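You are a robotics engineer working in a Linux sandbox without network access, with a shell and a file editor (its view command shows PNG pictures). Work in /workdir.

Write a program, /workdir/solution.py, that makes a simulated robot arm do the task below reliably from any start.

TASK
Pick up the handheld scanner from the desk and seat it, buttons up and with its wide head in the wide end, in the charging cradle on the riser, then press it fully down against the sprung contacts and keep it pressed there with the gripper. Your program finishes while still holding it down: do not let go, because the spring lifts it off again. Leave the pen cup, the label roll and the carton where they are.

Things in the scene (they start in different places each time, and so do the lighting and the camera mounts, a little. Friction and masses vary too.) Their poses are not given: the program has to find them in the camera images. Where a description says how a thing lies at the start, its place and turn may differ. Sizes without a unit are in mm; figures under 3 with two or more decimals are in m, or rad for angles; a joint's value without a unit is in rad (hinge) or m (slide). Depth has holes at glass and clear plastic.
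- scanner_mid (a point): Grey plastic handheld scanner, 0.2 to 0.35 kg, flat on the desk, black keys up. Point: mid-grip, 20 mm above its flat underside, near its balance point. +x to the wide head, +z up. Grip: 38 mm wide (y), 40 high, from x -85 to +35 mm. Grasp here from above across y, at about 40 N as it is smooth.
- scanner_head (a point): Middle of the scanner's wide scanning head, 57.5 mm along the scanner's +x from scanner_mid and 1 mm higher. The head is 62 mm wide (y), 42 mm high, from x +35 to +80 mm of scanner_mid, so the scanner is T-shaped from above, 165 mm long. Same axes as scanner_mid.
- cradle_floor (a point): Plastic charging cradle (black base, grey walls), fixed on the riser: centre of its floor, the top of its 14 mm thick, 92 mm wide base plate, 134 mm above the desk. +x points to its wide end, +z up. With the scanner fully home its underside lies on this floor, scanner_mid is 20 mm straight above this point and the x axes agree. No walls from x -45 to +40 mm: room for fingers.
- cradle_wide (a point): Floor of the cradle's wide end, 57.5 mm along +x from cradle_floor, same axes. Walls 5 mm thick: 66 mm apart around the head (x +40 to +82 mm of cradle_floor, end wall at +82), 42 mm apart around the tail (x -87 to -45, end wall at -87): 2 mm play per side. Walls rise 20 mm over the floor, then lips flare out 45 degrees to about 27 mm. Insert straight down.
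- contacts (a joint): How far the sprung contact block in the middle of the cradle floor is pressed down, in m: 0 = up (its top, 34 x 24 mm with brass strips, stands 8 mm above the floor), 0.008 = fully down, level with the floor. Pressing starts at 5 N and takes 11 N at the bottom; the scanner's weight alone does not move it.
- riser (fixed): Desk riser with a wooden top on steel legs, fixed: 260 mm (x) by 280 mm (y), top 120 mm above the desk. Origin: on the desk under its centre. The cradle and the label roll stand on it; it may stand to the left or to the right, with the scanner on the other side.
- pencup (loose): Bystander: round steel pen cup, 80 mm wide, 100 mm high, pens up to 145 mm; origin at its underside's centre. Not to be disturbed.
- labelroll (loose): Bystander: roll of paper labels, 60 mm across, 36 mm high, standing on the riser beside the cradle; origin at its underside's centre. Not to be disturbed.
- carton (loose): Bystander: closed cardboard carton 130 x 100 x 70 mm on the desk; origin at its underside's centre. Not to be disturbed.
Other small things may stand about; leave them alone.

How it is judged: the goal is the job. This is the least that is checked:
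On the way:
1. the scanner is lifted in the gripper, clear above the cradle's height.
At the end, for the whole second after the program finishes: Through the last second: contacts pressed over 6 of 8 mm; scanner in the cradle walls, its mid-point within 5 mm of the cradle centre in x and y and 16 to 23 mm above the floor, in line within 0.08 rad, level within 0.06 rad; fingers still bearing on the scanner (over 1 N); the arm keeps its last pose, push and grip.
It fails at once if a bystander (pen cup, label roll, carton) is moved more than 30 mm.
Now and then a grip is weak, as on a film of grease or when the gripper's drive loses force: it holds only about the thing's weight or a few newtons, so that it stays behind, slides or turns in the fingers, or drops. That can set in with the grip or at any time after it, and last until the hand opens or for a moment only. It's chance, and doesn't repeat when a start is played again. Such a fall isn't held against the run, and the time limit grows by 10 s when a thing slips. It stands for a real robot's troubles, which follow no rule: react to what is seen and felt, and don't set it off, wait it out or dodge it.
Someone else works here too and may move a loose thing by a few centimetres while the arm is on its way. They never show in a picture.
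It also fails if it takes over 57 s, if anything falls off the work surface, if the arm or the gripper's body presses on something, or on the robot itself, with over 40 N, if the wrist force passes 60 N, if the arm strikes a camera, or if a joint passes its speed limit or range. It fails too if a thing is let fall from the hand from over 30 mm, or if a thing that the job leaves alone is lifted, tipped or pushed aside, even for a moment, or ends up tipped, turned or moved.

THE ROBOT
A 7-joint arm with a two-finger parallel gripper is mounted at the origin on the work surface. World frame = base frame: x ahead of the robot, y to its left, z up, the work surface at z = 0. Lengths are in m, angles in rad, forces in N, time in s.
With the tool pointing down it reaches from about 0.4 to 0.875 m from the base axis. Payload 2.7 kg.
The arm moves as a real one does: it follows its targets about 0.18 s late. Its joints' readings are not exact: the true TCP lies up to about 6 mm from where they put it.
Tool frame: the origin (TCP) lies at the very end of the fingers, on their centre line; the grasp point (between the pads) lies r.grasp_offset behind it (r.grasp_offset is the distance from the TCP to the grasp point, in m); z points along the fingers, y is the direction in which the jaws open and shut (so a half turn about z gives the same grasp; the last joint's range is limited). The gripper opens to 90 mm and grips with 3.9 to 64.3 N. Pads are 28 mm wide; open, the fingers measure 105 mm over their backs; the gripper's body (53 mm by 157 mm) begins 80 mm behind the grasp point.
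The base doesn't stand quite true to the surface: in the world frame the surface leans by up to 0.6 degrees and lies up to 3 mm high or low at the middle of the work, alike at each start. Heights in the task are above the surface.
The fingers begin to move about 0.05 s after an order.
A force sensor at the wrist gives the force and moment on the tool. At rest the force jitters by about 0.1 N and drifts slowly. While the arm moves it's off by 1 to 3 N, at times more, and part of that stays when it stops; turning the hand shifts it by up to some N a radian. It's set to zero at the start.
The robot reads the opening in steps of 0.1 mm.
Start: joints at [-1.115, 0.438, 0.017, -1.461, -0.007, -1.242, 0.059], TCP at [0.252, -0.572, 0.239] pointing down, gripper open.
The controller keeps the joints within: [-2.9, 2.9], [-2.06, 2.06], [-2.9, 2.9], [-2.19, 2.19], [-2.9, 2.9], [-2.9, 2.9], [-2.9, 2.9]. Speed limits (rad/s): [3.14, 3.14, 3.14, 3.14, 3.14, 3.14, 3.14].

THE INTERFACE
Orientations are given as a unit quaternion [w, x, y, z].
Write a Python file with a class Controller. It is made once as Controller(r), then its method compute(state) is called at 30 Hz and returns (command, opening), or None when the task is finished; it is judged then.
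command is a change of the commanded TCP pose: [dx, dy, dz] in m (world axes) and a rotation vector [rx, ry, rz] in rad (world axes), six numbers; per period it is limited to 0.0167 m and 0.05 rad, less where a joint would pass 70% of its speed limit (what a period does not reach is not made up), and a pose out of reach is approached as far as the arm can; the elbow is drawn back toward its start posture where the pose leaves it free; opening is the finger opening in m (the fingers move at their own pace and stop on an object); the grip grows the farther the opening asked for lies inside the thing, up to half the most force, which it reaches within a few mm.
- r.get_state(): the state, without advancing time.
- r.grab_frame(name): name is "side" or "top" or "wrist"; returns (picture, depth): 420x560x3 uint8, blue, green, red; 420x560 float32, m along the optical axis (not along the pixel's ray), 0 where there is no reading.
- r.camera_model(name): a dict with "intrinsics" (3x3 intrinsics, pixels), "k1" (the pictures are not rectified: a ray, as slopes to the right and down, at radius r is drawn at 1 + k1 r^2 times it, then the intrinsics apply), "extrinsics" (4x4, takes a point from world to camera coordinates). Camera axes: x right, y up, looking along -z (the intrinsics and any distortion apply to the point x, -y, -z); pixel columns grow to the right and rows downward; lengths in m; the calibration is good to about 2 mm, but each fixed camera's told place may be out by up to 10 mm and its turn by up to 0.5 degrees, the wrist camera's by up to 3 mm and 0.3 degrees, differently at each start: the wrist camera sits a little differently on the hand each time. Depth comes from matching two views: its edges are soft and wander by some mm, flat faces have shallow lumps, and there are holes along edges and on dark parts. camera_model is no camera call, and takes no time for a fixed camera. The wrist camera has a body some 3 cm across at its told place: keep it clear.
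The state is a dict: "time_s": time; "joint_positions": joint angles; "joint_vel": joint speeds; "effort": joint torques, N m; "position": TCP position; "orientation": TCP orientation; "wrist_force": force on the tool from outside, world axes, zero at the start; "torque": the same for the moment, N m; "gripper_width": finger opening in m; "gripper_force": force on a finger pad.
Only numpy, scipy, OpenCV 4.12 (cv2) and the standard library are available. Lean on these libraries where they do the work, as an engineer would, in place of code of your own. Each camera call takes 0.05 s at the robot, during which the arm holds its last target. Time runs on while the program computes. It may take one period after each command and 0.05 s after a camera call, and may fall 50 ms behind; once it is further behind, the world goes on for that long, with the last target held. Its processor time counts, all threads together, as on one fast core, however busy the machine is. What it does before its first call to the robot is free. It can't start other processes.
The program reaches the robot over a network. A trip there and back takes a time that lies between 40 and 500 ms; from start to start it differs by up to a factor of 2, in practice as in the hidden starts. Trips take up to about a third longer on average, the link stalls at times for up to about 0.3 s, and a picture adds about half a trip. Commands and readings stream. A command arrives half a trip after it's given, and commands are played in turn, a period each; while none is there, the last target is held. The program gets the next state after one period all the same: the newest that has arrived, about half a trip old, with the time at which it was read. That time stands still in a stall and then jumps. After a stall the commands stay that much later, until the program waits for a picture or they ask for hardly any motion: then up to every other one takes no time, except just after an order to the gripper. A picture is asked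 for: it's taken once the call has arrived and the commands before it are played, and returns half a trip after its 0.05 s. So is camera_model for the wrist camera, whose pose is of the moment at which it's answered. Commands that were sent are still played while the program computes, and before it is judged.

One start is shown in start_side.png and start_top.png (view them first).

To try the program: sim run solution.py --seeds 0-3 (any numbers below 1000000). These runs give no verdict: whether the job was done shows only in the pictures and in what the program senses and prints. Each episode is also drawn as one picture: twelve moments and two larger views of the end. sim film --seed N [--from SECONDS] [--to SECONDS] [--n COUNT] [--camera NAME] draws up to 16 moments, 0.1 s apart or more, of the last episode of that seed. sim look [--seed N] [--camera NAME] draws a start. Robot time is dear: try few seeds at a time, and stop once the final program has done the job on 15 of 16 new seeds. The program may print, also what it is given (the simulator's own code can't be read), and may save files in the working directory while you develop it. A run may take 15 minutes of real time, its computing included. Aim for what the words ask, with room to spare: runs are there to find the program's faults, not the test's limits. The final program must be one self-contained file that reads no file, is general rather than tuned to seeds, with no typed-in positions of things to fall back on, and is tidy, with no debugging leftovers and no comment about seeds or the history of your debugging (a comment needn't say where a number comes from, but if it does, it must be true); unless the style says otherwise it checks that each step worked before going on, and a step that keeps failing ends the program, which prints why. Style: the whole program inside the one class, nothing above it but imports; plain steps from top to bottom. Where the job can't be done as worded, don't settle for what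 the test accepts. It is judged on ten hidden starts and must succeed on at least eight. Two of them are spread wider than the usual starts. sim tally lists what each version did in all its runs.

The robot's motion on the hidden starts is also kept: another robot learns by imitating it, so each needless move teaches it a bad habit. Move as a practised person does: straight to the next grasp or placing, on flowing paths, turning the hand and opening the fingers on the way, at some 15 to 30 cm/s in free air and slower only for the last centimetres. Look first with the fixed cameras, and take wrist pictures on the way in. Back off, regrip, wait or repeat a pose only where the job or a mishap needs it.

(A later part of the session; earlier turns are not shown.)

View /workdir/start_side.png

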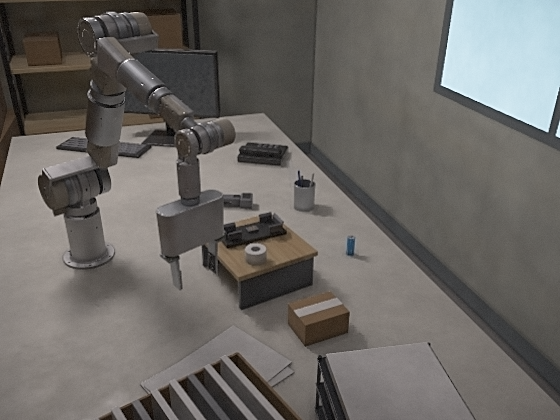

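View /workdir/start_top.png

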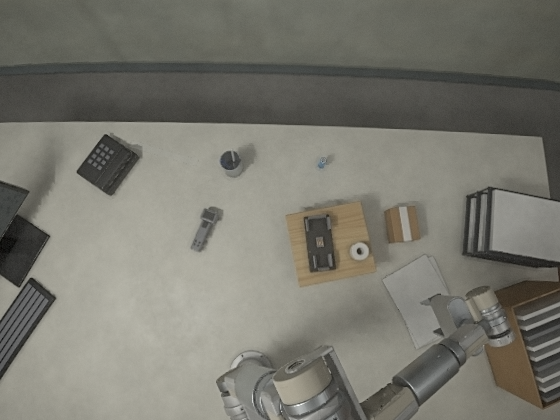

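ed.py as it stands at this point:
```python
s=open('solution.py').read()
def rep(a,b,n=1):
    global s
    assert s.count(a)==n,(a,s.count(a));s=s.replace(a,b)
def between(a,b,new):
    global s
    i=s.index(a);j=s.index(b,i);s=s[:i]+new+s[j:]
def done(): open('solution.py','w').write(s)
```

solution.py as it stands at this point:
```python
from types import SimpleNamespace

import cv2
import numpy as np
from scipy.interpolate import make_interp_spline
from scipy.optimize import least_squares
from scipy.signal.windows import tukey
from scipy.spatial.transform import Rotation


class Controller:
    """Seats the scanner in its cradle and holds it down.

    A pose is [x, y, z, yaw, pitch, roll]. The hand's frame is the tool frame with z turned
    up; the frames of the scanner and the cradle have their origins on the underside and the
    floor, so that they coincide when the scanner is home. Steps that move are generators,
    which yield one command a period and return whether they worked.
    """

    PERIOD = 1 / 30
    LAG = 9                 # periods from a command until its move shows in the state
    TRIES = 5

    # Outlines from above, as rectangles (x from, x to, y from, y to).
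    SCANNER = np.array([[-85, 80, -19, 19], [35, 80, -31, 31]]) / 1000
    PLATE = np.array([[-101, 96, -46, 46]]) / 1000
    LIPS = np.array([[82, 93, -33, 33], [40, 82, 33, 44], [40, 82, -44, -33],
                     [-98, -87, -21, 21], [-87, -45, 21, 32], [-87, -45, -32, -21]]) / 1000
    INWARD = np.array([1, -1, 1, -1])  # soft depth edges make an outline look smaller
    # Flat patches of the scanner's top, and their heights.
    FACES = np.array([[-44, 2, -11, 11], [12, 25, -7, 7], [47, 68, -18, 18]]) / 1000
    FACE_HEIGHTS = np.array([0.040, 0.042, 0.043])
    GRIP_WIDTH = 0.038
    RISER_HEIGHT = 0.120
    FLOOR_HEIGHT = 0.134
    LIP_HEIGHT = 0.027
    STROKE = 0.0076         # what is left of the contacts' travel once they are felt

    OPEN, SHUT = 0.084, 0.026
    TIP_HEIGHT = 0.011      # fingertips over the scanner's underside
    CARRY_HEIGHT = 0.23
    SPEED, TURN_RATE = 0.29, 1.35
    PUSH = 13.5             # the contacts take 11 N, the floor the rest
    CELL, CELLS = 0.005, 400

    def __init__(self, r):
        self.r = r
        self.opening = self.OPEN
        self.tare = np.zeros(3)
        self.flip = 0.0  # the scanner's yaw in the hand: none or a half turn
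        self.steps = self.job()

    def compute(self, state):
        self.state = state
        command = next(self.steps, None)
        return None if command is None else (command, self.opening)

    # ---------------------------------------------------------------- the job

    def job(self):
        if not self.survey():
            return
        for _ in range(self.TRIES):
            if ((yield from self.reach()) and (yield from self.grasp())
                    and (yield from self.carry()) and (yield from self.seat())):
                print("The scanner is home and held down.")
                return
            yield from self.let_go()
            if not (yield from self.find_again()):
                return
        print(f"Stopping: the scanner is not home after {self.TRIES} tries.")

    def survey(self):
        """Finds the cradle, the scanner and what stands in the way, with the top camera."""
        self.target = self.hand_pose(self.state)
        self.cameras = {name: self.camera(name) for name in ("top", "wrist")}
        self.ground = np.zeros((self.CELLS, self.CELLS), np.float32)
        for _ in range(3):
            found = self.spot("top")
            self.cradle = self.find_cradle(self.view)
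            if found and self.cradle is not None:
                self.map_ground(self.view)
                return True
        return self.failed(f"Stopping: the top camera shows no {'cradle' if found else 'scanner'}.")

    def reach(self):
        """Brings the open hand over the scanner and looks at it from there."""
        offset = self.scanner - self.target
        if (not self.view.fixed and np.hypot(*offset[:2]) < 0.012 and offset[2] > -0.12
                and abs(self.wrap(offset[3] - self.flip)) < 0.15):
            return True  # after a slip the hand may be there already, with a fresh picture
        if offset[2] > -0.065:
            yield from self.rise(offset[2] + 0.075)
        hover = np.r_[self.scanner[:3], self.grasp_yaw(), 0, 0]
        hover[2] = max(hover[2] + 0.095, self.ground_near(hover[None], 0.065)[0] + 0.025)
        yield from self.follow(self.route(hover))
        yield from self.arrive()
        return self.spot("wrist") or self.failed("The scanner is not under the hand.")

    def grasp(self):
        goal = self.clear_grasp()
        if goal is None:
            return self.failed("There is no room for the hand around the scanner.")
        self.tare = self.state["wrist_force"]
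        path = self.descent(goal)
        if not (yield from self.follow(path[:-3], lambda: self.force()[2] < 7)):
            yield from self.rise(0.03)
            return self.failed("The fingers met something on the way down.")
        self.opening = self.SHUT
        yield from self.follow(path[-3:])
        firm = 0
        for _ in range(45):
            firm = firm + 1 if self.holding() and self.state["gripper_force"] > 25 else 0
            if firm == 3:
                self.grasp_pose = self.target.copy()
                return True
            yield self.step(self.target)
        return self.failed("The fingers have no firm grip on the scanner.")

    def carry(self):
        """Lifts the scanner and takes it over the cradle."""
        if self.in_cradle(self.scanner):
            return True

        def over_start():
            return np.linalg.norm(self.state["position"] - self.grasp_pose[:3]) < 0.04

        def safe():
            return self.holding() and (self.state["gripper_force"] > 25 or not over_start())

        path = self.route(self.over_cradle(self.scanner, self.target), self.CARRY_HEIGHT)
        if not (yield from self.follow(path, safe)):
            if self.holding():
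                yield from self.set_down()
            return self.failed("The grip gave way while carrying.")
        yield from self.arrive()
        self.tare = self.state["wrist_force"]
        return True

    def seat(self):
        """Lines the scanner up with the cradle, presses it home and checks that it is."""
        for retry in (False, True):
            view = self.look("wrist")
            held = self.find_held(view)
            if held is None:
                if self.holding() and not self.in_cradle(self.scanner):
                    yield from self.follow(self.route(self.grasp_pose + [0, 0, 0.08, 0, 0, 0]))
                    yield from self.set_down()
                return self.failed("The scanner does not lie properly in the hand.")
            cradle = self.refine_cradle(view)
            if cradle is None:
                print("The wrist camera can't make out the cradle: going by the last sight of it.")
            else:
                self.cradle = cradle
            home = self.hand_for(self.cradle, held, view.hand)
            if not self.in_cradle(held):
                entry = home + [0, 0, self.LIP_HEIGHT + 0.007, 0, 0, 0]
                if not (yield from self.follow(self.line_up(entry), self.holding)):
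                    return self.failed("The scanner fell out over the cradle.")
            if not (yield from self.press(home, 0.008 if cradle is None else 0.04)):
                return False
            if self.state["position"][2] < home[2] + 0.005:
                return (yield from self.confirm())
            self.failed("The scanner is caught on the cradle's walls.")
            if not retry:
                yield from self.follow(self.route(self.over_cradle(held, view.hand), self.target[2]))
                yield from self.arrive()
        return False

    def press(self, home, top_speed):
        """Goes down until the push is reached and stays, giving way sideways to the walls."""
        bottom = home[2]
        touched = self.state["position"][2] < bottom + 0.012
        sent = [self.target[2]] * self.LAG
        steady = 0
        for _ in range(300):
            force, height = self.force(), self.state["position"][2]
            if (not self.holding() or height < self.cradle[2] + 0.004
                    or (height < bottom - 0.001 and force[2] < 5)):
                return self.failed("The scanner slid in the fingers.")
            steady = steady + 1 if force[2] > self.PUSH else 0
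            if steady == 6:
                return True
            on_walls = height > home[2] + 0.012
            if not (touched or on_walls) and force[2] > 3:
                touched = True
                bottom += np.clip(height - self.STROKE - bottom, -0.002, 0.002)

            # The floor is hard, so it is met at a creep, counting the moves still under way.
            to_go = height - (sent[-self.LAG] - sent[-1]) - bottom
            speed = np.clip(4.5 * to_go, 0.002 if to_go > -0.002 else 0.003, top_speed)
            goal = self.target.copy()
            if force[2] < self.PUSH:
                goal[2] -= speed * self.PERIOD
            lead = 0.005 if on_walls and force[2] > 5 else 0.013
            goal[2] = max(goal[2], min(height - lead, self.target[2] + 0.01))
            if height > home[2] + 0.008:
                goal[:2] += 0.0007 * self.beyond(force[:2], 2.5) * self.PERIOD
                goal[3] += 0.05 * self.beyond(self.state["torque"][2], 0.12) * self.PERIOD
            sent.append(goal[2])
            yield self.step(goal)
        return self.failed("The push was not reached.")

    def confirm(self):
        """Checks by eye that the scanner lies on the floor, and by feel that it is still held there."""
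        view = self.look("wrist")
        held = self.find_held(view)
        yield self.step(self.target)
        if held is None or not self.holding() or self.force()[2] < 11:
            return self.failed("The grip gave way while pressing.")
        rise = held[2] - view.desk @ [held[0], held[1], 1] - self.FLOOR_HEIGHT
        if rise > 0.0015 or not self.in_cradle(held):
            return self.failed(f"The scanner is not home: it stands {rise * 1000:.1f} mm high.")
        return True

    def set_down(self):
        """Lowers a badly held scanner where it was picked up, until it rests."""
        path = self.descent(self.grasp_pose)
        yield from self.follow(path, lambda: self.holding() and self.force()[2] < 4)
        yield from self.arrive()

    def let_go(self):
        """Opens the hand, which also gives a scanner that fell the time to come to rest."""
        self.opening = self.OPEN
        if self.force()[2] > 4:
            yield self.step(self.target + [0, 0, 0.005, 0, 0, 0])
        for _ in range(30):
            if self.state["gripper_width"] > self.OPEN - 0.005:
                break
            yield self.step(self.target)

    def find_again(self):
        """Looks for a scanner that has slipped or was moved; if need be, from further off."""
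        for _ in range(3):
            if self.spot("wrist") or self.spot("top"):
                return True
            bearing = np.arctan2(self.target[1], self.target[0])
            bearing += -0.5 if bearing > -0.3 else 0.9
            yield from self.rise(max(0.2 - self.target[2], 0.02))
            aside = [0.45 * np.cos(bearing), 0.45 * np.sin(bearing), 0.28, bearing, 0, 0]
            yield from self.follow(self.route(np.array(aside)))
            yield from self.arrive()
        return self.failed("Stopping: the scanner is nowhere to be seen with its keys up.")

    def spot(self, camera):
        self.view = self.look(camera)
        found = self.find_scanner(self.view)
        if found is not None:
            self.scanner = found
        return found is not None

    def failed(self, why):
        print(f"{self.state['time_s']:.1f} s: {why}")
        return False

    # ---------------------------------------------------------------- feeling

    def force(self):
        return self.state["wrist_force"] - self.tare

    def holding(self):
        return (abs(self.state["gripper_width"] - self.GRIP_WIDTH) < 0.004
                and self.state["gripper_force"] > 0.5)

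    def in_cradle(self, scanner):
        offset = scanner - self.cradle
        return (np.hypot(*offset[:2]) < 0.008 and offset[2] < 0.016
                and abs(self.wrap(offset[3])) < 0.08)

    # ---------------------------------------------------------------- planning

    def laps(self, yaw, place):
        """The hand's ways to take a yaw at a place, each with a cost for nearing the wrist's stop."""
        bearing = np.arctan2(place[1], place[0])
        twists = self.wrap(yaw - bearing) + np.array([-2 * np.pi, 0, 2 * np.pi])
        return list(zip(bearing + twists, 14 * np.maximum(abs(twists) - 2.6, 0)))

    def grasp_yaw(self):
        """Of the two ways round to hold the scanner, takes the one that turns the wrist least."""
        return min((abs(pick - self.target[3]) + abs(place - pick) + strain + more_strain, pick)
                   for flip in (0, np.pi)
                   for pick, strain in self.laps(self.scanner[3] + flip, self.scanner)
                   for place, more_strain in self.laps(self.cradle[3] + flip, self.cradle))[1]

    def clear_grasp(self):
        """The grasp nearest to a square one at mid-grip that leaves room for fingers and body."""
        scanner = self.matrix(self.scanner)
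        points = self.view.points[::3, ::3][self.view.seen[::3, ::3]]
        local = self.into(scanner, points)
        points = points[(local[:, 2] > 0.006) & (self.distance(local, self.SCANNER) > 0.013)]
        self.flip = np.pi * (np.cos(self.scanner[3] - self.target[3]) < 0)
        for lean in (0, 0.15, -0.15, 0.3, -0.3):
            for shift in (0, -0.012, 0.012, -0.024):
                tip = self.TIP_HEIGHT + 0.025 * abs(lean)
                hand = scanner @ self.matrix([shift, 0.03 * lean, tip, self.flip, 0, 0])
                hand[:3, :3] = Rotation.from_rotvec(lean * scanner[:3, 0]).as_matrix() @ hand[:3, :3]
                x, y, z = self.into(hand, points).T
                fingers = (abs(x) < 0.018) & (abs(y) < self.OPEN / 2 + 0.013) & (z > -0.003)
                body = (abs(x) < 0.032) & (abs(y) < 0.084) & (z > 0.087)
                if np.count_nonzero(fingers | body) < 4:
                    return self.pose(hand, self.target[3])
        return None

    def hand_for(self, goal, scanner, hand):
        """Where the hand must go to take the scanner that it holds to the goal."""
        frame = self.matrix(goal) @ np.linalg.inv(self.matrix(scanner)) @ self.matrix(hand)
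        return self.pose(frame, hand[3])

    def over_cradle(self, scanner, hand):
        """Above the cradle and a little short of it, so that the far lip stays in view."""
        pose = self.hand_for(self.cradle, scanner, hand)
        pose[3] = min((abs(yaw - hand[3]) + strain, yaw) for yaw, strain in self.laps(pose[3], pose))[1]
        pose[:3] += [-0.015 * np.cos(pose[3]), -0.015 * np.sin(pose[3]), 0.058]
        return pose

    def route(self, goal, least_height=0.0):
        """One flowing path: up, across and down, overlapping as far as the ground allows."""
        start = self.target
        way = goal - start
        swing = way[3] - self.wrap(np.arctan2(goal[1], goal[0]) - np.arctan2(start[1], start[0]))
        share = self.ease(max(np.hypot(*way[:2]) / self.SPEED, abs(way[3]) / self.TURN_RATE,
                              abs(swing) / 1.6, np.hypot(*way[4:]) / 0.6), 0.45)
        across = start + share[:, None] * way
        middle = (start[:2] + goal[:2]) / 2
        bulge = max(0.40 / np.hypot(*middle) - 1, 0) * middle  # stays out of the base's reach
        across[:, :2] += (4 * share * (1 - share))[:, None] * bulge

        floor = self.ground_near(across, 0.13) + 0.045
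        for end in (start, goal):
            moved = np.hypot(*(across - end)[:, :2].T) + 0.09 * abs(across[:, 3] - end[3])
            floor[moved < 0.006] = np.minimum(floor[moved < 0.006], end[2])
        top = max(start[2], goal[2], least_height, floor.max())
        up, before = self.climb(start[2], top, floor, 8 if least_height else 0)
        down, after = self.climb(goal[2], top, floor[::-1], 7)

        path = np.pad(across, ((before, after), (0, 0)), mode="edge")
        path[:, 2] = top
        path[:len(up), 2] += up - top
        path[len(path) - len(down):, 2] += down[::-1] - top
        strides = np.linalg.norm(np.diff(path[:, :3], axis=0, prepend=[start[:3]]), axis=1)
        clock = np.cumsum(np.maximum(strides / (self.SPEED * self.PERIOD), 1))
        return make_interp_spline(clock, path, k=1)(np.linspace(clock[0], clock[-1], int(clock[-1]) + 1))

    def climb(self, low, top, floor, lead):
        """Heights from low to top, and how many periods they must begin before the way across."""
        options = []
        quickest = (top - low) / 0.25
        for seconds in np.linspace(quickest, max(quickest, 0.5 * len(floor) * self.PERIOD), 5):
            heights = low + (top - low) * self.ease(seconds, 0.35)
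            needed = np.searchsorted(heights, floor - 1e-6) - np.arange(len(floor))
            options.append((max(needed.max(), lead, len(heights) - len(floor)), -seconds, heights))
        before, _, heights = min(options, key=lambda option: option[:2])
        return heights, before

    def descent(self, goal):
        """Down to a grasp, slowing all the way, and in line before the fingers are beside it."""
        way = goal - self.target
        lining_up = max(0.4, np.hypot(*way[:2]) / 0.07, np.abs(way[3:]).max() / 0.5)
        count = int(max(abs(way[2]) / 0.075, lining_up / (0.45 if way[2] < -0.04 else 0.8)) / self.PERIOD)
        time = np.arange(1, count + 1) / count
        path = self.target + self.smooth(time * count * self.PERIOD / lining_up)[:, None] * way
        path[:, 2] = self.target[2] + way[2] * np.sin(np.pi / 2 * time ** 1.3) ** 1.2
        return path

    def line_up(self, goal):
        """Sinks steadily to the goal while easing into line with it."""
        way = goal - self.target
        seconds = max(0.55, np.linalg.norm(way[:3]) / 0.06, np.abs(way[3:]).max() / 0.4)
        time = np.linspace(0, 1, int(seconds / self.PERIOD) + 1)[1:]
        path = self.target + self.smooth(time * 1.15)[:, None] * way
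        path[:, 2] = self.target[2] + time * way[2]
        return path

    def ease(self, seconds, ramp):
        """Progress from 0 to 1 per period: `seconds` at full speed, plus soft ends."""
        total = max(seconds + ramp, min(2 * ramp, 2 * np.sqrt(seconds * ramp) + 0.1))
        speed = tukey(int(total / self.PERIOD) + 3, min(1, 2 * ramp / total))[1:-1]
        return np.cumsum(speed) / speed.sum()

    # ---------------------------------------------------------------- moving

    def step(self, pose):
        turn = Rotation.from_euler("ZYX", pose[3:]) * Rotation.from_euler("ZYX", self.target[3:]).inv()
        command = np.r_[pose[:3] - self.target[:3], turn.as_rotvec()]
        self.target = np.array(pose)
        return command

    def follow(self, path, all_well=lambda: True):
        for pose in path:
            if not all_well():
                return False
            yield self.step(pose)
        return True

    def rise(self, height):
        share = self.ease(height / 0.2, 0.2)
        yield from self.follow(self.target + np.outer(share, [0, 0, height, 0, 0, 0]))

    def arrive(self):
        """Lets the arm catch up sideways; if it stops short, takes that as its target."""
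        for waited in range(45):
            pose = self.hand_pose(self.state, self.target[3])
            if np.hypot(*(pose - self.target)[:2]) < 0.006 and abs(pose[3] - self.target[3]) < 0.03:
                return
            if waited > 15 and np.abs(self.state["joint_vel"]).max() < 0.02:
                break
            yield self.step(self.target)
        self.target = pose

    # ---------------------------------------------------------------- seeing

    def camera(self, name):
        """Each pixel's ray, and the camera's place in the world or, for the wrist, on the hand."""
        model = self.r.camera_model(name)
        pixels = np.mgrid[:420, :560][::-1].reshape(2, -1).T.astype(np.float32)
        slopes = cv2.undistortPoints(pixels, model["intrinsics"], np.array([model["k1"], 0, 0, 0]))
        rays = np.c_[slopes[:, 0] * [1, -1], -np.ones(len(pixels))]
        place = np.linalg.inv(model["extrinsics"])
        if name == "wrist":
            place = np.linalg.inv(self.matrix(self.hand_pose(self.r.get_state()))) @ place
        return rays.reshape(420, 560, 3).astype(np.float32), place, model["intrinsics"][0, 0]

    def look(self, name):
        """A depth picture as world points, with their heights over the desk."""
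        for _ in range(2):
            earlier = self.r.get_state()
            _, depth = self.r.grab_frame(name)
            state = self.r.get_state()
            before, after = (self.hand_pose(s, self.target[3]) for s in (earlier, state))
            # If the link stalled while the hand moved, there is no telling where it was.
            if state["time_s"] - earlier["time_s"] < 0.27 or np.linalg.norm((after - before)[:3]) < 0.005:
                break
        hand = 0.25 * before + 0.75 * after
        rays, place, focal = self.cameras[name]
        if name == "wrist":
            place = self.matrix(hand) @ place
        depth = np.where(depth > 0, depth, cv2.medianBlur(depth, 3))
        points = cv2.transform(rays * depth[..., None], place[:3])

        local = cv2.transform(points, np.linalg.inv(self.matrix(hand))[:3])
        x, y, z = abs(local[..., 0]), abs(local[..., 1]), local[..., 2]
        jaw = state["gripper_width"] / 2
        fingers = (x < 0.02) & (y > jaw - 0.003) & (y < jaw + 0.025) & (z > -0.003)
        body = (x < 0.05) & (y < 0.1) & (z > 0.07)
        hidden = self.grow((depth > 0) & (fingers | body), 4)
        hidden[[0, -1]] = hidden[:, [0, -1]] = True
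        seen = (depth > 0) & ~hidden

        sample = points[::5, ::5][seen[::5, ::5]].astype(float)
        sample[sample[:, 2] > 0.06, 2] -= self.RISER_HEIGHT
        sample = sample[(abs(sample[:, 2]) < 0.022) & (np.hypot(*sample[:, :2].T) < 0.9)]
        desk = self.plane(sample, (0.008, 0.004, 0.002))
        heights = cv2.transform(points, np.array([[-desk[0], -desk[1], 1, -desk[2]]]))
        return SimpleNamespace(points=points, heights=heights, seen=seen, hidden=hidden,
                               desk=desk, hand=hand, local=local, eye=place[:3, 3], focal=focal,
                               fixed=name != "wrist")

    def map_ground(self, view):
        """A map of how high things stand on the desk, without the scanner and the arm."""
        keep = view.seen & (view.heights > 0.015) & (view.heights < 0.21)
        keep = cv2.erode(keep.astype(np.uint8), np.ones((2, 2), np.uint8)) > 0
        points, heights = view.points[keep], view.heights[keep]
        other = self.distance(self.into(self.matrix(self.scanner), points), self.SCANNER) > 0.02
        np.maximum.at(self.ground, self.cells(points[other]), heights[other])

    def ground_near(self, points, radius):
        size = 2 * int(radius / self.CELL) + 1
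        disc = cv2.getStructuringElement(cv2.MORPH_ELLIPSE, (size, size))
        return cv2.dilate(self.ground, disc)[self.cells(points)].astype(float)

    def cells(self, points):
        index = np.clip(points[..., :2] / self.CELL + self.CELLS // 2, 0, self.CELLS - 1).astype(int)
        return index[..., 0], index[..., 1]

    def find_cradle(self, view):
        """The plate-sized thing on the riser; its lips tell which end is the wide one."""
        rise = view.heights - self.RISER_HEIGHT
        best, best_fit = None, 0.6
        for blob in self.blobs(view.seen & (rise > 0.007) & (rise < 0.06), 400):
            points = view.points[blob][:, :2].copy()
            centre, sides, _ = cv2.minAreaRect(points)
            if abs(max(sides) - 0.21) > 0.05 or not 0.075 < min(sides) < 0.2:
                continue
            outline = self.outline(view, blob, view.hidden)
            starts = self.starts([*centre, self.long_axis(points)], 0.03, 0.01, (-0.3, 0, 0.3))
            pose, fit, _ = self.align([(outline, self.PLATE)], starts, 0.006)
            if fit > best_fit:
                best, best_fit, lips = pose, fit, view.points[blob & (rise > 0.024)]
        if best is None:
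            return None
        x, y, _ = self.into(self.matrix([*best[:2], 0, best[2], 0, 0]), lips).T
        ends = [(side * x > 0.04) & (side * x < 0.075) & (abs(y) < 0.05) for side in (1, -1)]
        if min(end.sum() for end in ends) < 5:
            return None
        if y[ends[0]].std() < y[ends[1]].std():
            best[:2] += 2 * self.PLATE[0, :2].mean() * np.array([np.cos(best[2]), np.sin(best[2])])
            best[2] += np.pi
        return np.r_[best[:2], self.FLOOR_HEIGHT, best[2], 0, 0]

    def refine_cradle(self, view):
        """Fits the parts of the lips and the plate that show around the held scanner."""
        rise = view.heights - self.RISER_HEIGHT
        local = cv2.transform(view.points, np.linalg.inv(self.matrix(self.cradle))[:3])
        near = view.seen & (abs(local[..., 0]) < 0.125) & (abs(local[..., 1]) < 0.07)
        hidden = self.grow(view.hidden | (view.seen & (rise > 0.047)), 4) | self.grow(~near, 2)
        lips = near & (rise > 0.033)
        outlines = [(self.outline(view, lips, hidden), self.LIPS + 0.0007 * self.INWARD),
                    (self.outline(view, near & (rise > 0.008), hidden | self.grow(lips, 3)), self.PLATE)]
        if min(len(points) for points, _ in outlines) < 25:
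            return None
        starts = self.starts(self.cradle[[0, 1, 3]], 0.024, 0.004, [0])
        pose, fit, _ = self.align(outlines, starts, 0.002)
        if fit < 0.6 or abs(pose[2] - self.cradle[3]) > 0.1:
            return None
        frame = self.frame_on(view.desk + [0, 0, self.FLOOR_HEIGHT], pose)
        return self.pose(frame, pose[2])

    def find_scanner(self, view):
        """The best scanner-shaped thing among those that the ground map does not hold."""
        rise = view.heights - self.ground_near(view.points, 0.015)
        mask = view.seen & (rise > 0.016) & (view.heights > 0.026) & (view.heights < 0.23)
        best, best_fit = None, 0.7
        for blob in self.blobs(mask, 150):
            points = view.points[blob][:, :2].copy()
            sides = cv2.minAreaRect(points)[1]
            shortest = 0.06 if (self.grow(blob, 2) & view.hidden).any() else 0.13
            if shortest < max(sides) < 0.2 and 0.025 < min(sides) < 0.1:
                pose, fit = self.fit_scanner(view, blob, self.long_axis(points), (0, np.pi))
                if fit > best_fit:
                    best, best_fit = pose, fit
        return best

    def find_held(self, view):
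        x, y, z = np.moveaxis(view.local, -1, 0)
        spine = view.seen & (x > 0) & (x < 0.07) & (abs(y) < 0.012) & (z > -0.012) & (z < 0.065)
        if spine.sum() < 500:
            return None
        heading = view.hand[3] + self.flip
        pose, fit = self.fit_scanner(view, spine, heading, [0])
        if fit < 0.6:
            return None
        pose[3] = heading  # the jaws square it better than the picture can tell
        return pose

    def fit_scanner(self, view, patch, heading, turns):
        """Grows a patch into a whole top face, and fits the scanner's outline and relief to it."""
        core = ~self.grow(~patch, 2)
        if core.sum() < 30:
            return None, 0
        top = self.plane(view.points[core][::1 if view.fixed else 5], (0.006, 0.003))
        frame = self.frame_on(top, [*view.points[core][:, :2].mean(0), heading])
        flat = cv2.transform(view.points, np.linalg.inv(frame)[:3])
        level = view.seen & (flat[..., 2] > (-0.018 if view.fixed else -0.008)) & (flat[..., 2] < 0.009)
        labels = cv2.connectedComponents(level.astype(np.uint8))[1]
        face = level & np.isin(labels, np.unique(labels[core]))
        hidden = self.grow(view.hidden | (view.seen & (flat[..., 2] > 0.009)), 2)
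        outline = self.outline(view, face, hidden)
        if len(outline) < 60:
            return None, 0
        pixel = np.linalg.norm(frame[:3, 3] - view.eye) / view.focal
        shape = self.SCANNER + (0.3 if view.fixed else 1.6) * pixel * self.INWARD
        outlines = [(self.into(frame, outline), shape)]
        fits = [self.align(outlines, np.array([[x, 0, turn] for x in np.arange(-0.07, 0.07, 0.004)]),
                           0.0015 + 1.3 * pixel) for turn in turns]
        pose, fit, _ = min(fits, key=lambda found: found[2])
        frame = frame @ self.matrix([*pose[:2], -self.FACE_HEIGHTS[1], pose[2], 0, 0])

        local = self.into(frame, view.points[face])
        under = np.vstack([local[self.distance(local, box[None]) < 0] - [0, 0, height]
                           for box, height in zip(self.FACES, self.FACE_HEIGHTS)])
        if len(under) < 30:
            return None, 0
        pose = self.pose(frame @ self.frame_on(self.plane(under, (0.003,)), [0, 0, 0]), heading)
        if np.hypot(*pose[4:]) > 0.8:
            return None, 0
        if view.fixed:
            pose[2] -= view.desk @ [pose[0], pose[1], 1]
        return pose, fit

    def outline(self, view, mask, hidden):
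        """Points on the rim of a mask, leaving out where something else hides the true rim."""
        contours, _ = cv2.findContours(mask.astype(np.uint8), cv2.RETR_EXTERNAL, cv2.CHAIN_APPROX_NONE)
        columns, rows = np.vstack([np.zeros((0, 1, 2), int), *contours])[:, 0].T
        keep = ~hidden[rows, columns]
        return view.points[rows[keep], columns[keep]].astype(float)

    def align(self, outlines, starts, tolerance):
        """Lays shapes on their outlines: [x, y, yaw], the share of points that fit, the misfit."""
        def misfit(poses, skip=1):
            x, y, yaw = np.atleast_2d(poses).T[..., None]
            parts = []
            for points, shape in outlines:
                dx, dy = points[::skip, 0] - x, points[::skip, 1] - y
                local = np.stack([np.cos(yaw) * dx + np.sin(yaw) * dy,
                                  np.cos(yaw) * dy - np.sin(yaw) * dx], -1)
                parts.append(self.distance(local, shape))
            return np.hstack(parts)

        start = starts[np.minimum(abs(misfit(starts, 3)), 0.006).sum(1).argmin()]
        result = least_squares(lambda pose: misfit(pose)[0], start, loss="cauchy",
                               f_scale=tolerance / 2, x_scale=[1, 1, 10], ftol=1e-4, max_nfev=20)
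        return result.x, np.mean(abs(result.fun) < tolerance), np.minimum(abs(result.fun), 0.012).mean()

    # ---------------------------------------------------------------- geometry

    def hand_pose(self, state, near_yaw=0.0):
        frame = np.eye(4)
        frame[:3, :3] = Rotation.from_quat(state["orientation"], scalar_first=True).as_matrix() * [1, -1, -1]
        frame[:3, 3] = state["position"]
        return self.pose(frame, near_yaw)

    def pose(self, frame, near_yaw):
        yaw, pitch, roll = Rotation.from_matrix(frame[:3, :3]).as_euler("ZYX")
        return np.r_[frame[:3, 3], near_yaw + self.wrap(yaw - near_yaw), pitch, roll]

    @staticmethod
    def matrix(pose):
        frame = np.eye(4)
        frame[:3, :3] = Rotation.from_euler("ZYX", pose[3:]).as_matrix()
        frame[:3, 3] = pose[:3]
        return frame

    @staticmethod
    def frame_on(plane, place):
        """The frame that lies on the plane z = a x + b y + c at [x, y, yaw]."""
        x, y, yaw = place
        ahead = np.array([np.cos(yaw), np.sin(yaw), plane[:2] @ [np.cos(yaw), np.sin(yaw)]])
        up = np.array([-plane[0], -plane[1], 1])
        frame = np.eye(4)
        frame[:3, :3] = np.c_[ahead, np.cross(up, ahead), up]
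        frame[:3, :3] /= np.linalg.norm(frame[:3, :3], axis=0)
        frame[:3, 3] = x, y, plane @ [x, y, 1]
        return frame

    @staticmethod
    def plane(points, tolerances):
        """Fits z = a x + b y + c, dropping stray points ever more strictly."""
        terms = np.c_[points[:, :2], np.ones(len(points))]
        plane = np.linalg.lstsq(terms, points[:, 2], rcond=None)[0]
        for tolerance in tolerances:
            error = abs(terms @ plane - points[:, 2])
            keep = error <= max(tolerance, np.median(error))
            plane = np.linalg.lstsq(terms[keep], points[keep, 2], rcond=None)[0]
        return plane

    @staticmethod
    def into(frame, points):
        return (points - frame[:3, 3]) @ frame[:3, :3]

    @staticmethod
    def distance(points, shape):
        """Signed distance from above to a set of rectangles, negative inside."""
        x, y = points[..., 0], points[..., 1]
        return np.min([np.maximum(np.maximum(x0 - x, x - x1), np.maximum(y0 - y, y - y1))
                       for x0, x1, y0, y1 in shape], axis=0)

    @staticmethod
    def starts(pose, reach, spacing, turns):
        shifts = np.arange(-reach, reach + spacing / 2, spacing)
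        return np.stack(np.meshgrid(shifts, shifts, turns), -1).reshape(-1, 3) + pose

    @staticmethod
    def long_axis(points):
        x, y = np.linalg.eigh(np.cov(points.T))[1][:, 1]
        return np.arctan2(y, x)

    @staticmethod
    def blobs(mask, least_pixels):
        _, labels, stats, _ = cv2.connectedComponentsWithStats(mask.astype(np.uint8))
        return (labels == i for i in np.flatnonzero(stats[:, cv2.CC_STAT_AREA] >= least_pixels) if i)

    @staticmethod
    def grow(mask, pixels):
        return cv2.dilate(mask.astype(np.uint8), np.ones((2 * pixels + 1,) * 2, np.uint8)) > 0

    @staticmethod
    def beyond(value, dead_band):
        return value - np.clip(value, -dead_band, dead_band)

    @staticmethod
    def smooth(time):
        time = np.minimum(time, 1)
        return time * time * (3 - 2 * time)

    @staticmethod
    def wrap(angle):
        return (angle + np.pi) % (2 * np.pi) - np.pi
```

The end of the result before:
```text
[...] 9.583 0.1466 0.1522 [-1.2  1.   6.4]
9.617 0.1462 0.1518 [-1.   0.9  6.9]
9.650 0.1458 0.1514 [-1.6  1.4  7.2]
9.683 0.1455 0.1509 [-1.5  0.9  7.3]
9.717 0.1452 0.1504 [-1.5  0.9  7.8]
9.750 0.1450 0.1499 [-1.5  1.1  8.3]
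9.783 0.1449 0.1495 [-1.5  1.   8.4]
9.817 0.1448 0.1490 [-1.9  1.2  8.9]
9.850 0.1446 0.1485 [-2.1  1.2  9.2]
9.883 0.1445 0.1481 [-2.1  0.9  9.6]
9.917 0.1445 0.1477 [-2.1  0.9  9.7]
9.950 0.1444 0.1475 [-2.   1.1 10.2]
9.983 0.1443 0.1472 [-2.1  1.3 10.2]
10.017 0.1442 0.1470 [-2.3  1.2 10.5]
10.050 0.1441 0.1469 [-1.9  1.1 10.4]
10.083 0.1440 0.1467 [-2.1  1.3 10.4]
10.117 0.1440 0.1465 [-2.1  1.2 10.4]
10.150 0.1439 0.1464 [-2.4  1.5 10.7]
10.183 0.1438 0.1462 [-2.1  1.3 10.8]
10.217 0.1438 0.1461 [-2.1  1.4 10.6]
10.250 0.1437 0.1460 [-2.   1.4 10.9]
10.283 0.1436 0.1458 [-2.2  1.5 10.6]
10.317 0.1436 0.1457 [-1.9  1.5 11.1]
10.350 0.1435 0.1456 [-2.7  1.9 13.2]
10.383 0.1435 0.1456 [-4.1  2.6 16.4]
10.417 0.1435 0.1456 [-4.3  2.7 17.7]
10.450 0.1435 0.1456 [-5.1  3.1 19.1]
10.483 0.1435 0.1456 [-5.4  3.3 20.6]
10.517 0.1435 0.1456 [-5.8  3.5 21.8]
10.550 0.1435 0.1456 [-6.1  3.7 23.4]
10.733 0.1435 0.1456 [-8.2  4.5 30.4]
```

```bash
cd /workdir; python3 - <<'E'
from ed import *
rep('''                goal[2] -= speed * self.PERIOD
''','''                goal[2] -= speed * self.PERIOD
            elif force[2] > self.PUSH + 3:
                goal[2] += 0.0002
''')
done()
E
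cat > drop.txt <<'E'
Dbg=Controller
class Controller(Dbg):
    def hook(s,out,st,tag):
        if tag.startswith('carry') and not hasattr(s,'t0'):
            if not hasattr(s,'when'):
                s.when=WHEN[int(abs(s.first[0])*1e3+abs(s.first[1])*1e3)%len(WHEN)]
            d=np.hypot(*(st['position']-s.cradle[:3])[:2]); D=np.hypot(*(s.grasp_pose-s.cradle)[:2])
            if (s.when=='lift' and st['position'][2]>.04) or (s.when!='lift' and d<min(s.when,D-.02)):
                s.t0=st['time_s']; print('DROP',s.when,s.t0,st['position'])
        if hasattr(s,'t0') and st['time_s']<s.t0+.5 and s.opening<.05: return out[0],.041
        return out
E
(cat solution.py wrap.txt; echo "WHEN=['lift',.3,.25,.2,.16,.1,.06]"; cat drop.txt) > dbgd.py; sim run dbgd.py --seeds 20-27 | grep -v "drawn\|fits"
```

```text
seed 20: ran (31.16 s, 0.3 s of it while the program computed)
  peaks (forces smoothed over 0.04 s; joint_speed as a share of its limit): {'wrist_N': 9.53, 'joint_speed': 0.51}; upsets: ['scanner was moved 26 mm at 2.8 s']
  printed:
    top [ 0.6165  0.1019 -0.0008 -1.648  -0.0376  0.0717] [ 0.496  -0.2766  0.134   6.2432  0.      0.    ]
     scanner False [ 0.5999  0.1261 -0.0007 -1.6671 -0.0021  0.0067] desk -0.0006
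    DROP 0.25 6.9833 [ 0.551  -0.0387  0.2077]
    7.2 s: The grip gave way while carrying.
     scanner False None desk 0.0025
     scanner True None desk 0.0055
     scanner False None desk 0.0042
     scanner True [ 0.541  -0.1196  0.0027  2.8363  0.1456 -0.2471] desk 0.0092
     scanner False None desk -0.0010
    12.2 s: The scanner is not under the hand.
     scanner False None desk 0.0021
     scanner True None desk 0.0052
     scanner False [ 0.5517 -0.118   0.012   5.837  -0.1839  0.1266] desk 0.0040
     scanner False None desk -0.0012
    16.9 s: The scanner is not under the hand.
     scanner False [ 0.551  -0.1179  0.0082  2.7596  0.1423 -0.0056] desk 0.0021
     scanner False [ 0.5513 -0.1164  0.0082  2.7573  0.1414  0.0081] desk 0.0021
    21.4 s: The fingers have no firm grip on the scanner.
     scanner False None desk 0.0024
     scanner True None desk 0.0051
     scanner False [ 0.5495 -0.1208  0.0119  5.8644 -0.1878  0.1139] desk 0.0039
     scanner False None desk -0.0010
    26.8 s: The scanner is not under the hand.
     scanner False None desk 0.0020
     scanner True None desk 0.0050
     scanner False [ 0.5492 -0.1219  0.0122  5.8542 -0.1834  0.1136] desk 0.0041
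    Stopping: the scanner is not home after 5 tries.
    496_-277 reach/follow@0.0 grasp/follow@3.7 grasp@5.0 carry/follow@5.5 let_go@7.2 find_again/rise/follow@7.7 find_again/follow@8.4 reach/follow@10.1 find_again/rise/follow@12.2 find_again/follow@13.3 reach/follow@14.9 grasp/follow@18.1 grasp@19.9 let_go@21.4 find_again/rise/follow@21.9 find_again/follow@23.3 reach/follow@25.0 find_again/rise/follow@26.8 find_again/follow@27.9 @29.5
seed 21: ran (39.89 s, 0.19 s of it while the program computed)
  peaks (forces smoothed over 0.04 s; joint_speed as a share of its limit): {'wrist_N': 25.83, 'joint_speed': 0.38}
  printed:
    top [ 0.5349 -0.2322 -0.0001  1.0167  0.0157 -0.0614] [0.5063 0.3004 0.134  6.1436 0.     0.    ]
     scanner False [ 0.5354 -0.2401  0.0002  1.0331  0.0026 -0.0061] desk 0.0000
    DROP 0.3 6.2417 [0.5166 0.0013 0.2202]
    6.4 s: The grip gave way while carrying.
     scanner False [ 0.5258  0.0296  0.0104 -0.6125 -0.2015 -0.1009] desk 0.0005
     scanner False [0.523  0.0303 0.0051 2.4574 0.1455 0.0126] desk -0.0011
    11.5 s: The fingers have no firm grip on the scanner.
     scanner False [0.5238 0.0317 0.0086 2.4614 0.1007 0.0031] desk 0.0011
     held (array([ 0.0013, -0.0017, -0.0125,  3.1416, -0.004 ,  0.0025]), 'rise 0.0597') F [0. 0. 0.]
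     cradle [0.499  0.2977 0.1336 6.1363 0.0011 0.0019]
     press True err [-0.0008 -0.001   0.0211 -0.0002  0.0013 -0.0013] maxF [ 4.4  4.8 14.5] tq [-0.11 -0.21 -0.11]
    19.5 s: The scanner is caught on the cradle's walls.
     held (array([-0.0009, -0.0021, -0.0122,  3.1416, -0.0764,  0.0025]), 'rise 0.0610') F [ 1.5111 -1.3661  0.3276]
     cradle [0.4985 0.2986 0.1336 6.1439 0.0009 0.0007]
     press True err [ 0.0013 -0.0017  0.0219 -0.0034 -0.0003 -0.0021] maxF [ 4.1  2.7 17.1] tq [-0.03  0.51 -0.06]
    22.6 s: The scanner is caught on the cradle's walls.
     scanner False [ 0.5029  0.2964  0.1556 -0.152  -0.0651  0.0078] desk 0.0002
     held (array([ 0.0021, -0.0012, -0.0112,  3.1416,  0.0007, -0.0037]), 'rise 0.0646') F [0. 0. 0.]
     cradle [ 0.5004  0.2991  0.1335  6.1405 -0.0022  0.0034]
     press True err [ 0.0006 -0.0019  0.0299 -0.0001 -0.0003  0.0011] maxF [ 7.6  7.4 27.4] tq [-1.43  1.41  0.71]
    26.9 s: The scanner is caught on the cradle's walls.
     held (array([ 0.0029, -0.0011, -0.0111,  3.1414,  0.0302,  0.0038]), 'rise 0.0612') F [-1.2636  0.2868 -0.5354]
     cradle [0.4989 0.2983 0.1337 6.1432 0.0012 0.0005]
     press True err [ 0.0011 -0.0018  0.0267 -0.0004  0.006  -0.0011] maxF [ 4.8  5.3 15. ] tq [-0.74  0.32  0.02]
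    30.9 s: The scanner is caught on the cradle's walls.
     scanner False [ 0.5013  0.297   0.1599 -0.1509 -0.0016 -0.002 ] desk 0.0001
     held (array([ 0.0017, -0.0012, -0.0117, -3.1416, -0.0081, -0.0073]), 'rise 0.0677') F [0. 0. 0.]
     cradle [ 0.4971  0.2972  0.1312  6.1416  0.0037 -0.0018]
     press True err [ 0.0005  0.0002  0.0282  0.0006 -0.0003 -0.0014] maxF [ 5.5  4.6 26.9] tq [-1.17  0.95  0.01]
    35.2 s: The scanner is caught on the cradle's walls.
     held (array([ 0.0014, -0.0015, -0.0117, -3.1415, -0.0154, -0.0025]), 'rise 0.0600') F [0.6202 0.3265 0.8739]
     cradle [0.499  0.2983 0.1334 6.1423 0.0009 0.0004]
     press True err [ 0.0003 -0.0011  0.0249  0.002  -0.0001  0.0018] maxF [ 6.1  6.8 25.3] tq [-1.74  1.16  0.26]
    37.7 s: The scanner is caught on the cradle's walls.
     scanner False [ 0.5023  0.2963  0.153  -0.1538 -0.0948 -0.0009] desk 0.0009
    Stopping: the scanner is not home after 5 tries.
    506_300 reach/follow@0.0 grasp/follow@2.6 grasp@3.9 carry/follow@4.5 let_go@6.4 reach/follow@7.0 reach/arrive@8.6 grasp/follow@8.6 grasp@10.0 let_go@11.5 grasp/follow@12.0 grasp@12.7 carry/follow@13.3 seat/follow@17.4 seat/press/press@18.1 seat/follow@19.5 seat/press/press@21.4 let_go@22.6 grasp/follow@23.1 grasp@23.9 carry/follow@24.4 seat/follow@25.5 seat/press/press@26.3 seat/follow@26.9 seat/press/press@28.8 let_go@30.9 grasp/follow@31.5 grasp@32.2 carry/follow@32.8 seat/follow@33.8 seat/press/press@34.5 seat/follow@35.2 seat/press/press@37.0 let_go@37.7 @38.2
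seed 22: ran (18.6 s, 0.17 s of it while the program computed)
  peaks (forces smoothed over 0.04 s; joint_speed as a share of its limit): {'wrist_N': 38.3, 'joint_speed': 0.3}
  printed:
    top [ 0.5932  0.1965 -0.0021  1.0969  0.0019  0.0682] [ 0.5049 -0.2166  0.134   0.0681  0.      0.    ]
     scanner False [ 0.5988  0.2055 -0.0029  1.0964  0.0019 -0.0005] desk -0.0029
    DROP lift 7.05 [0.5961 0.2032 0.0412]
    7.5 s: The grip gave way while carrying.
     scanner False [ 0.5722  0.1168 -0.0015  0.9523  0.007  -0.006 ] desk -0.0007
     scanner False [ 0.5721  0.1204 -0.0042  0.9506  0.002  -0.0029] desk -0.0042
     held (array([ 0.0003, -0.0018, -0.0094, -3.1416,  0.0014, -0.0009]), 'rise 0.0637') F [0. 0. 0.]
     cradle [ 0.5155 -0.2096  0.1342  0.086   0.0015 -0.0069]
     press True err [ 0.0004 -0.0006  0.0001  0.0002 -0.0023  0.0003] maxF [ 5.2  5.1 20.9] tq [ 0.71  1.12 -0.07]
     held (array([ 0.0005, -0.0015, -0.0093, -3.1416,  0.0005, -0.0019]), 'rise 0.0000') F [-4.6048  4.6436 21.2379]
    The scanner is home and held down.
    505_-217 reach/follow@0.0 grasp/follow@4.0 grasp@5.3 carry/follow@6.2 let_go@7.5 reach/follow@8.3 grasp/follow@10.0 grasp@11.3 carry/follow@11.9 seat/follow@14.2 seat/press/press@14.9 seat/confirm@16.9 @17.2
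seed 23: ran (26.95 s, 0.37 s of it while the program computed)
  peaks (forces smoothed over 0.04 s; joint_speed as a share of its limit): {'wrist_N': 6.0, 'joint_speed': 0.36}; upsets: ['scanner was moved 27 mm at 2.2 s']
  printed:
    top [ 0.5758 -0.1226 -0.0006  1.805  -0.005  -0.0226] [0.5631 0.181  0.134  5.9527 0.     0.    ]
     scanner False [ 0.6    -0.099  -0.0006  1.843   0.0028  0.002 ] desk -0.0006
    DROP 0.25 6.475 [ 0.5995 -0.0646  0.2289]
    6.6 s: The grip gave way while carrying.
     scanner False [ 0.5742 -0.0444  0.0124  2.8946 -0.2059 -0.0045] desk 0.0029
     scanner False None desk -0.0002
    8.6 s: The scanner is not under the hand.
     scanner False None desk 0.0028
     scanner True None desk -0.0062
     scanner False [ 0.5754 -0.0466  0.0124  2.9345 -0.1814 -0.165 ] desk 0.0049
     scanner False None desk -0.0006
    13.3 s: The scanner is not under the hand.
     scanner False None desk 0.0029
     scanner True None desk -0.0065
     scanner False [ 0.5761 -0.0465  0.0125  2.9259 -0.1871 -0.1226] desk 0.0049
     scanner False None desk -0.0007
    17.9 s: The scanner is not under the hand.
     scanner False None desk 0.0029
     scanner True None desk -0.0063
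     scanner False [ 0.576  -0.0473  0.0121  2.9389 -0.1814 -0.1497] desk 0.0049
     scanner False None desk -0.0011
    22.6 s: The scanner is not under the hand.
     scanner False None desk 0.0029
     scanner True None desk -0.0064
     scanner False [ 0.5767 -0.0465  0.0123  2.944  -0.1763 -0.1993] desk 0.0049
    Stopping: the scanner is not home after 5 tries.
    563_181 reach/follow@0.0 grasp/follow@3.0 grasp@4.3 carry/follow@4.9 let_go@6.6 reach/follow@7.3 find_again/rise/follow@8.6 find_again/follow@9.6 reach/follow@11.3 find_again/rise/follow@13.3 find_again/follow@14.3 reach/follow@16.0 find_again/rise/follow@17.9 find_again/follow@18.9 reach/follow@20.7 find_again/rise/follow@22.6 find_again/follow@23.6 @25.3
seed 24: ran (41.7 s, 0.14 s of it while the program computed)
  peaks (forces smoothed over 0.04 s; joint_speed as a share of its limit): {'wrist_N': 34.12, 'joint_speed': 0.25}; upsets: ['scanner was moved 35 mm at 2.9 s']
  printed:
    top [0.5009 0.1925 0.001  1.9528 0.0572 0.0186] [ 0.5688 -0.1916  0.134   0.0675  0.      0.    ]
     scanner False [ 0.4867  0.169  -0.0015  1.9353  0.0023 -0.0068] desk -0.0015
    DROP 0.16 7.2667 [ 0.5452 -0.0379  0.2292]
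    7.4 s: The grip gave way while carrying.
     scanner False None desk 0.0002
     scanner True [0.6398 0.104  0.0045 1.2936 0.1222 0.0132] desk -0.0068
     scanner False [ 0.6539  0.0899  0.0023  1.2906  0.1463 -0.0033] desk -0.0038
     held (array([ 0.0035,  0.001 , -0.0081,  3.1415, -0.0572, -0.0014]), 'rise 0.0665') F [0. 0. 0.]
     cradle [ 0.5766 -0.2036  0.134   0.093   0.0022 -0.01  ]
     press True err [ 0.0005 -0.0003  0.0185  0.0016 -0.001   0.0003] maxF [ 7.   5.1 21.4] tq [ 1.23  1.07 -0.05]
    16.5 s: The scanner is caught on the cradle's walls.
     held (array([ 0.0009,  0.0002, -0.0078,  3.1403, -0.1591, -0.0036]), 'rise 0.0615') F [ 0.0955  0.2367 -1.5644]
     cradle [ 0.5768 -0.203   0.1342  0.0924  0.0023 -0.0096]
     press True err [ 0.0015 -0.0003  0.0262 -0.0028  0.0006  0.002 ] maxF [ 3.7  6.3 14.4] tq [0.34 0.4  0.04]
    20.0 s: The scanner is caught on the cradle's walls.
     scanner False [ 0.5796 -0.2031  0.16   -6.1872 -0.0132 -0.0098] desk 0.0005
     held (array([ 0.0008,  0.0009, -0.0118, -3.1416,  0.0033, -0.004 ]), 'rise 0.0604') F [0. 0. 0.]
     cradle [ 0.5767 -0.2027  0.1341  0.0966  0.0023 -0.0096]
     press True err [-0.0014 -0.0014  0.0183 -0.0024  0.0022 -0.0009] maxF [ 8.1  1.5 20.6] tq [0.2  1.18 0.03]
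    25.6 s: The scanner is caught on the cradle's walls.
     held (array([-0.0001,  0.0013, -0.0123,  3.1412, -0.0802, -0.0017]), 'rise 0.0589') F [ 0.6948  0.4343 -2.0892]
     cradle [ 0.5768 -0.203   0.1344  0.0951  0.0024 -0.0096]
     press True err [ 0.0003 -0.0011  0.0216  0.0011  0.0004  0.0034] maxF [ 4.   2.7 14.5] tq [ 0.6   0.32 -0.06]
    29.8 s: The scanner is caught on the cradle's walls.
     scanner False [ 0.5797 -0.2031  0.1559 -6.1888 -0.0601 -0.0102] desk 0.0006
    32.1 s: The grip gave way while carrying.
     scanner False [ 0.5793 -0.2037  0.1553 -6.1894 -0.0585 -0.0083] desk 0.0003
     held (array([ 0.004 ,  0.0016, -0.0158, -3.1409,  0.075 , -0.0036]), 'rise 0.0592') F [0. 0. 0.]
     cradle [ 0.5784 -0.2033  0.134   0.0927 -0.0008 -0.0109]
     press True err [ 0.0001 -0.0014  0.0224 -0.0021  0.0036  0.0004] maxF [ 5.1  4.9 15.7] tq [0.83 0.05 0.21]
    36.8 s: The scanner is caught on the cradle's walls.
     held (array([ 0.0031,  0.0011, -0.0156, -3.1413,  0.0372, -0.0022]), 'rise 0.0614') F [ 0.3164 -0.6565  0.3172]
     cradle [ 0.577  -0.203   0.1346  0.0947  0.0021 -0.0095]
     press True err [ 0.0005 -0.001   0.0206  0.0011  0.0005  0.0034] maxF [ 4.5  2.4 14.2] tq [ 0.34  0.33 -0.04]
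    39.6 s: The scanner is caught on the cradle's walls.
     scanner False [ 0.581  -0.2031  0.1525 -6.186  -0.0955 -0.0087] desk 0.0006
    Stopping: the scanner is not home after 5 tries.
    569_-192 reach/follow@0.0 grasp/follow@3.8 grasp@5.1 carry/follow@5.6 let_go@7.4 reach/follow@7.9 grasp/follow@9.9 grasp@11.2 carry/follow@11.7 seat/follow@13.9 seat/press/press@14.6 seat/follow@16.5 seat/press/press@18.4 let_go@20.0 grasp/follow@20.5 grasp@21.1 carry/follow@21.9 seat/follow@23.0 seat/press/press@24.0 seat/follow@25.6 seat/press/press@27.4 let_go@29.8 grasp/follow@30.3 grasp@31.0 carry/follow@31.5 carry/set_down/follow@31.6 let_go@32.1 grasp/follow@32.6 grasp@33.3 carry/follow@33.8 seat/follow@34.9 seat/press/press@35.6 seat/follow@36.8 seat/press/press@38.5 let_go@39.6 @40.1
seed 25: ran (21.94 s, 0.1 s of it while the program computed)
  peaks (forces smoothed over 0.04 s; joint_speed as a share of its limit): {'wrist_N': 14.04, 'joint_speed': 0.32}
  printed:
    top [ 0.4315 -0.2596 -0.0027  4.6989 -0.0201 -0.0098] [0.5483 0.2599 0.134  6.2407 0.     0.    ]
     scanner False [ 0.4451 -0.2569 -0.0009 -1.5746 -0.0102  0.0074] desk -0.0008
    DROP 0.2 6.0583 [0.5011 0.0727 0.2271]
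    6.2 s: The grip gave way while carrying.
     scanner False None desk 0.0012
     scanner True [ 0.4884  0.1479  0.1358 -0.4716 -0.2181 -0.025 ] desk -0.0114
     scanner False None desk 0.0015
    7.9 s: The scanner is not under the hand.
     scanner False [ 0.497   0.1516  0.1391 -0.5365 -0.2244  0.1221] desk 0.0015
     held (array([-0.0023,  0.0014, -0.0116,  0.    ,  0.0001,  0.0052]), 'rise 0.0613') F [0. 0. 0.]
     cradle [ 0.5532  0.2653  0.1341  6.1835 -0.0032  0.0035]
    16.5 s: The scanner slid in the fingers.
     press False err [ 0.0004 -0.0004 -0.0077 -0.     -0.0023  0.0001] maxF [2.4 1.2 9.4] tq [-0.02 -0.11 -0.01]
     scanner False [ 0.5543  0.2642  0.1427  6.1853 -0.0192  0.005 ] desk 0.0006
     held (array([-0.0009,  0.0007, -0.0127, -0.0001,  0.0159, -0.0053]), 'rise 0.0079') F [0.4873 0.5038 0.5104]
     cradle [ 0.5533  0.2644  0.1343  6.1772 -0.0044  0.004 ]
     press True err [ 0.0002  0.0002 -0.0002  0.0088 -0.0036 -0.0046] maxF [ 4.1  1.1 13.6] tq [ 0.28  1.03 -0.02]
     held (array([-0.0011,  0.0009, -0.0126, -0.0001,  0.0184, -0.0033]), 'rise -0.0001') F [-4.1409  0.4948 13.5208]
    The scanner is home and held down.
    548_260 reach/follow@0.0 grasp/follow@2.3 grasp@3.5 carry/follow@4.0 let_go@6.2 reach/follow@6.7 grasp/follow@7.9 grasp@9.2 carry/follow@9.8 seat/follow@11.3 seat/press/press@12.0 let_go@16.5 grasp/follow@17.0 grasp@17.6 seat/press/press@18.2 seat/confirm@20.4 @20.6
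seed 26: ran (15.81 s)
  peaks (forces smoothed over 0.04 s; joint_speed as a share of its limit): {'wrist_N': 20.45, 'joint_speed': 0.19}
  printed:
    top [ 0.4942 -0.214   0.0008  5.02   -0.0076 -0.1189] [0.4071 0.2584 0.134  0.2154 0.     0.    ]
     scanner False [ 0.5107 -0.2137 -0.0005  5.0198 -0.0081  0.0019] desk -0.0008
    DROP lift 5.0583 [ 0.5076 -0.2109  0.0437]
    5.3 s: The grip gave way while carrying.
     scanner False [ 0.5018 -0.1805  0.0012  5.1091 -0.0059  0.0013] desk 0.0007
     scanner False [ 0.5011 -0.1812 -0.0006  5.1063 -0.0064  0.0052] desk -0.0008
     held (array([-0.0001, -0.0013, -0.0104, -0.    ,  0.002 , -0.0012]), 'rise 0.0613') F [0. 0. 0.]
     cradle [ 0.4161  0.2545  0.1335  0.2149 -0.001   0.0014]
     press True err [ 0.0003 -0.0001  0.0008  0.0008 -0.0049  0.0008] maxF [ 3.2  1.5 19.1] tq [0.65 0.46 0.04]
     held (array([ 0.0001, -0.0017, -0.0103, -0.    ,  0.0076, -0.0018]), 'rise 0.0005') F [-0.6618  1.821  20.4073]
    The scanner is home and held down.
    407_258 reach/follow@0.0 grasp/follow@2.5 grasp@3.9 carry/follow@4.4 let_go@5.3 reach/follow@5.8 grasp/follow@7.0 grasp@8.3 carry/follow@8.9 seat/follow@11.6 seat/press/press@12.3 seat/confirm@14.2 @14.4
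seed 27: ran (17.42 s, 0.17 s of it while the program computed)
  peaks (forces smoothed over 0.04 s; joint_speed as a share of its limit): {'wrist_N': 16.76, 'joint_speed': 0.45}; upsets: ['scanner was moved 32 mm at 2.9 s']
  printed:
    top [ 0.4456  0.1708 -0.0003 -1.3996 -0.0236  0.0237] [ 0.5351 -0.2498  0.134   6.2392  0.      0.    ]
     scanner False [ 0.4131  0.1943 -0.0021 -1.3761 -0.0024 -0.0028] desk -0.0019
    DROP lift 6.4833 [0.4124 0.1918 0.0461]
    6.7 s: The grip gave way while carrying.
     scanner False [ 0.4139  0.1429 -0.     -1.2874 -0.0049 -0.0032] desk 0.0002
     scanner False [ 0.4124  0.1442 -0.0022  4.9959 -0.0031  0.0015] desk -0.0021
     held (array([-0.0018, -0.0034, -0.0105, -0.    ,  0.0012, -0.0013]), 'rise 0.0600') F [0. 0. 0.]
     cradle [ 0.53   -0.2497  0.1349  6.2512 -0.0061 -0.0098]
     press True err [ 0.0014  0.0001  0.0002  0.0014 -0.004  -0.0006] maxF [ 1.5  3.5 15.2] tq [ 0.84  0.8  -0.02]
     held (array([-0.0019, -0.004 , -0.0104,  0.0001,  0.0078, -0.0013]), 'rise 0.0002') F [-1.471   3.4202 15.5846]
    The scanner is home and held down.
    535_-250 reach/follow@0.0 grasp/follow@3.8 grasp@5.3 carry/follow@5.8 let_go@6.7 reach/follow@7.2 grasp/follow@8.4 grasp@9.8 carry/follow@10.3 seat/follow@12.8 seat/press/press@13.6 seat/confirm@15.8 @16.0
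8 run
```

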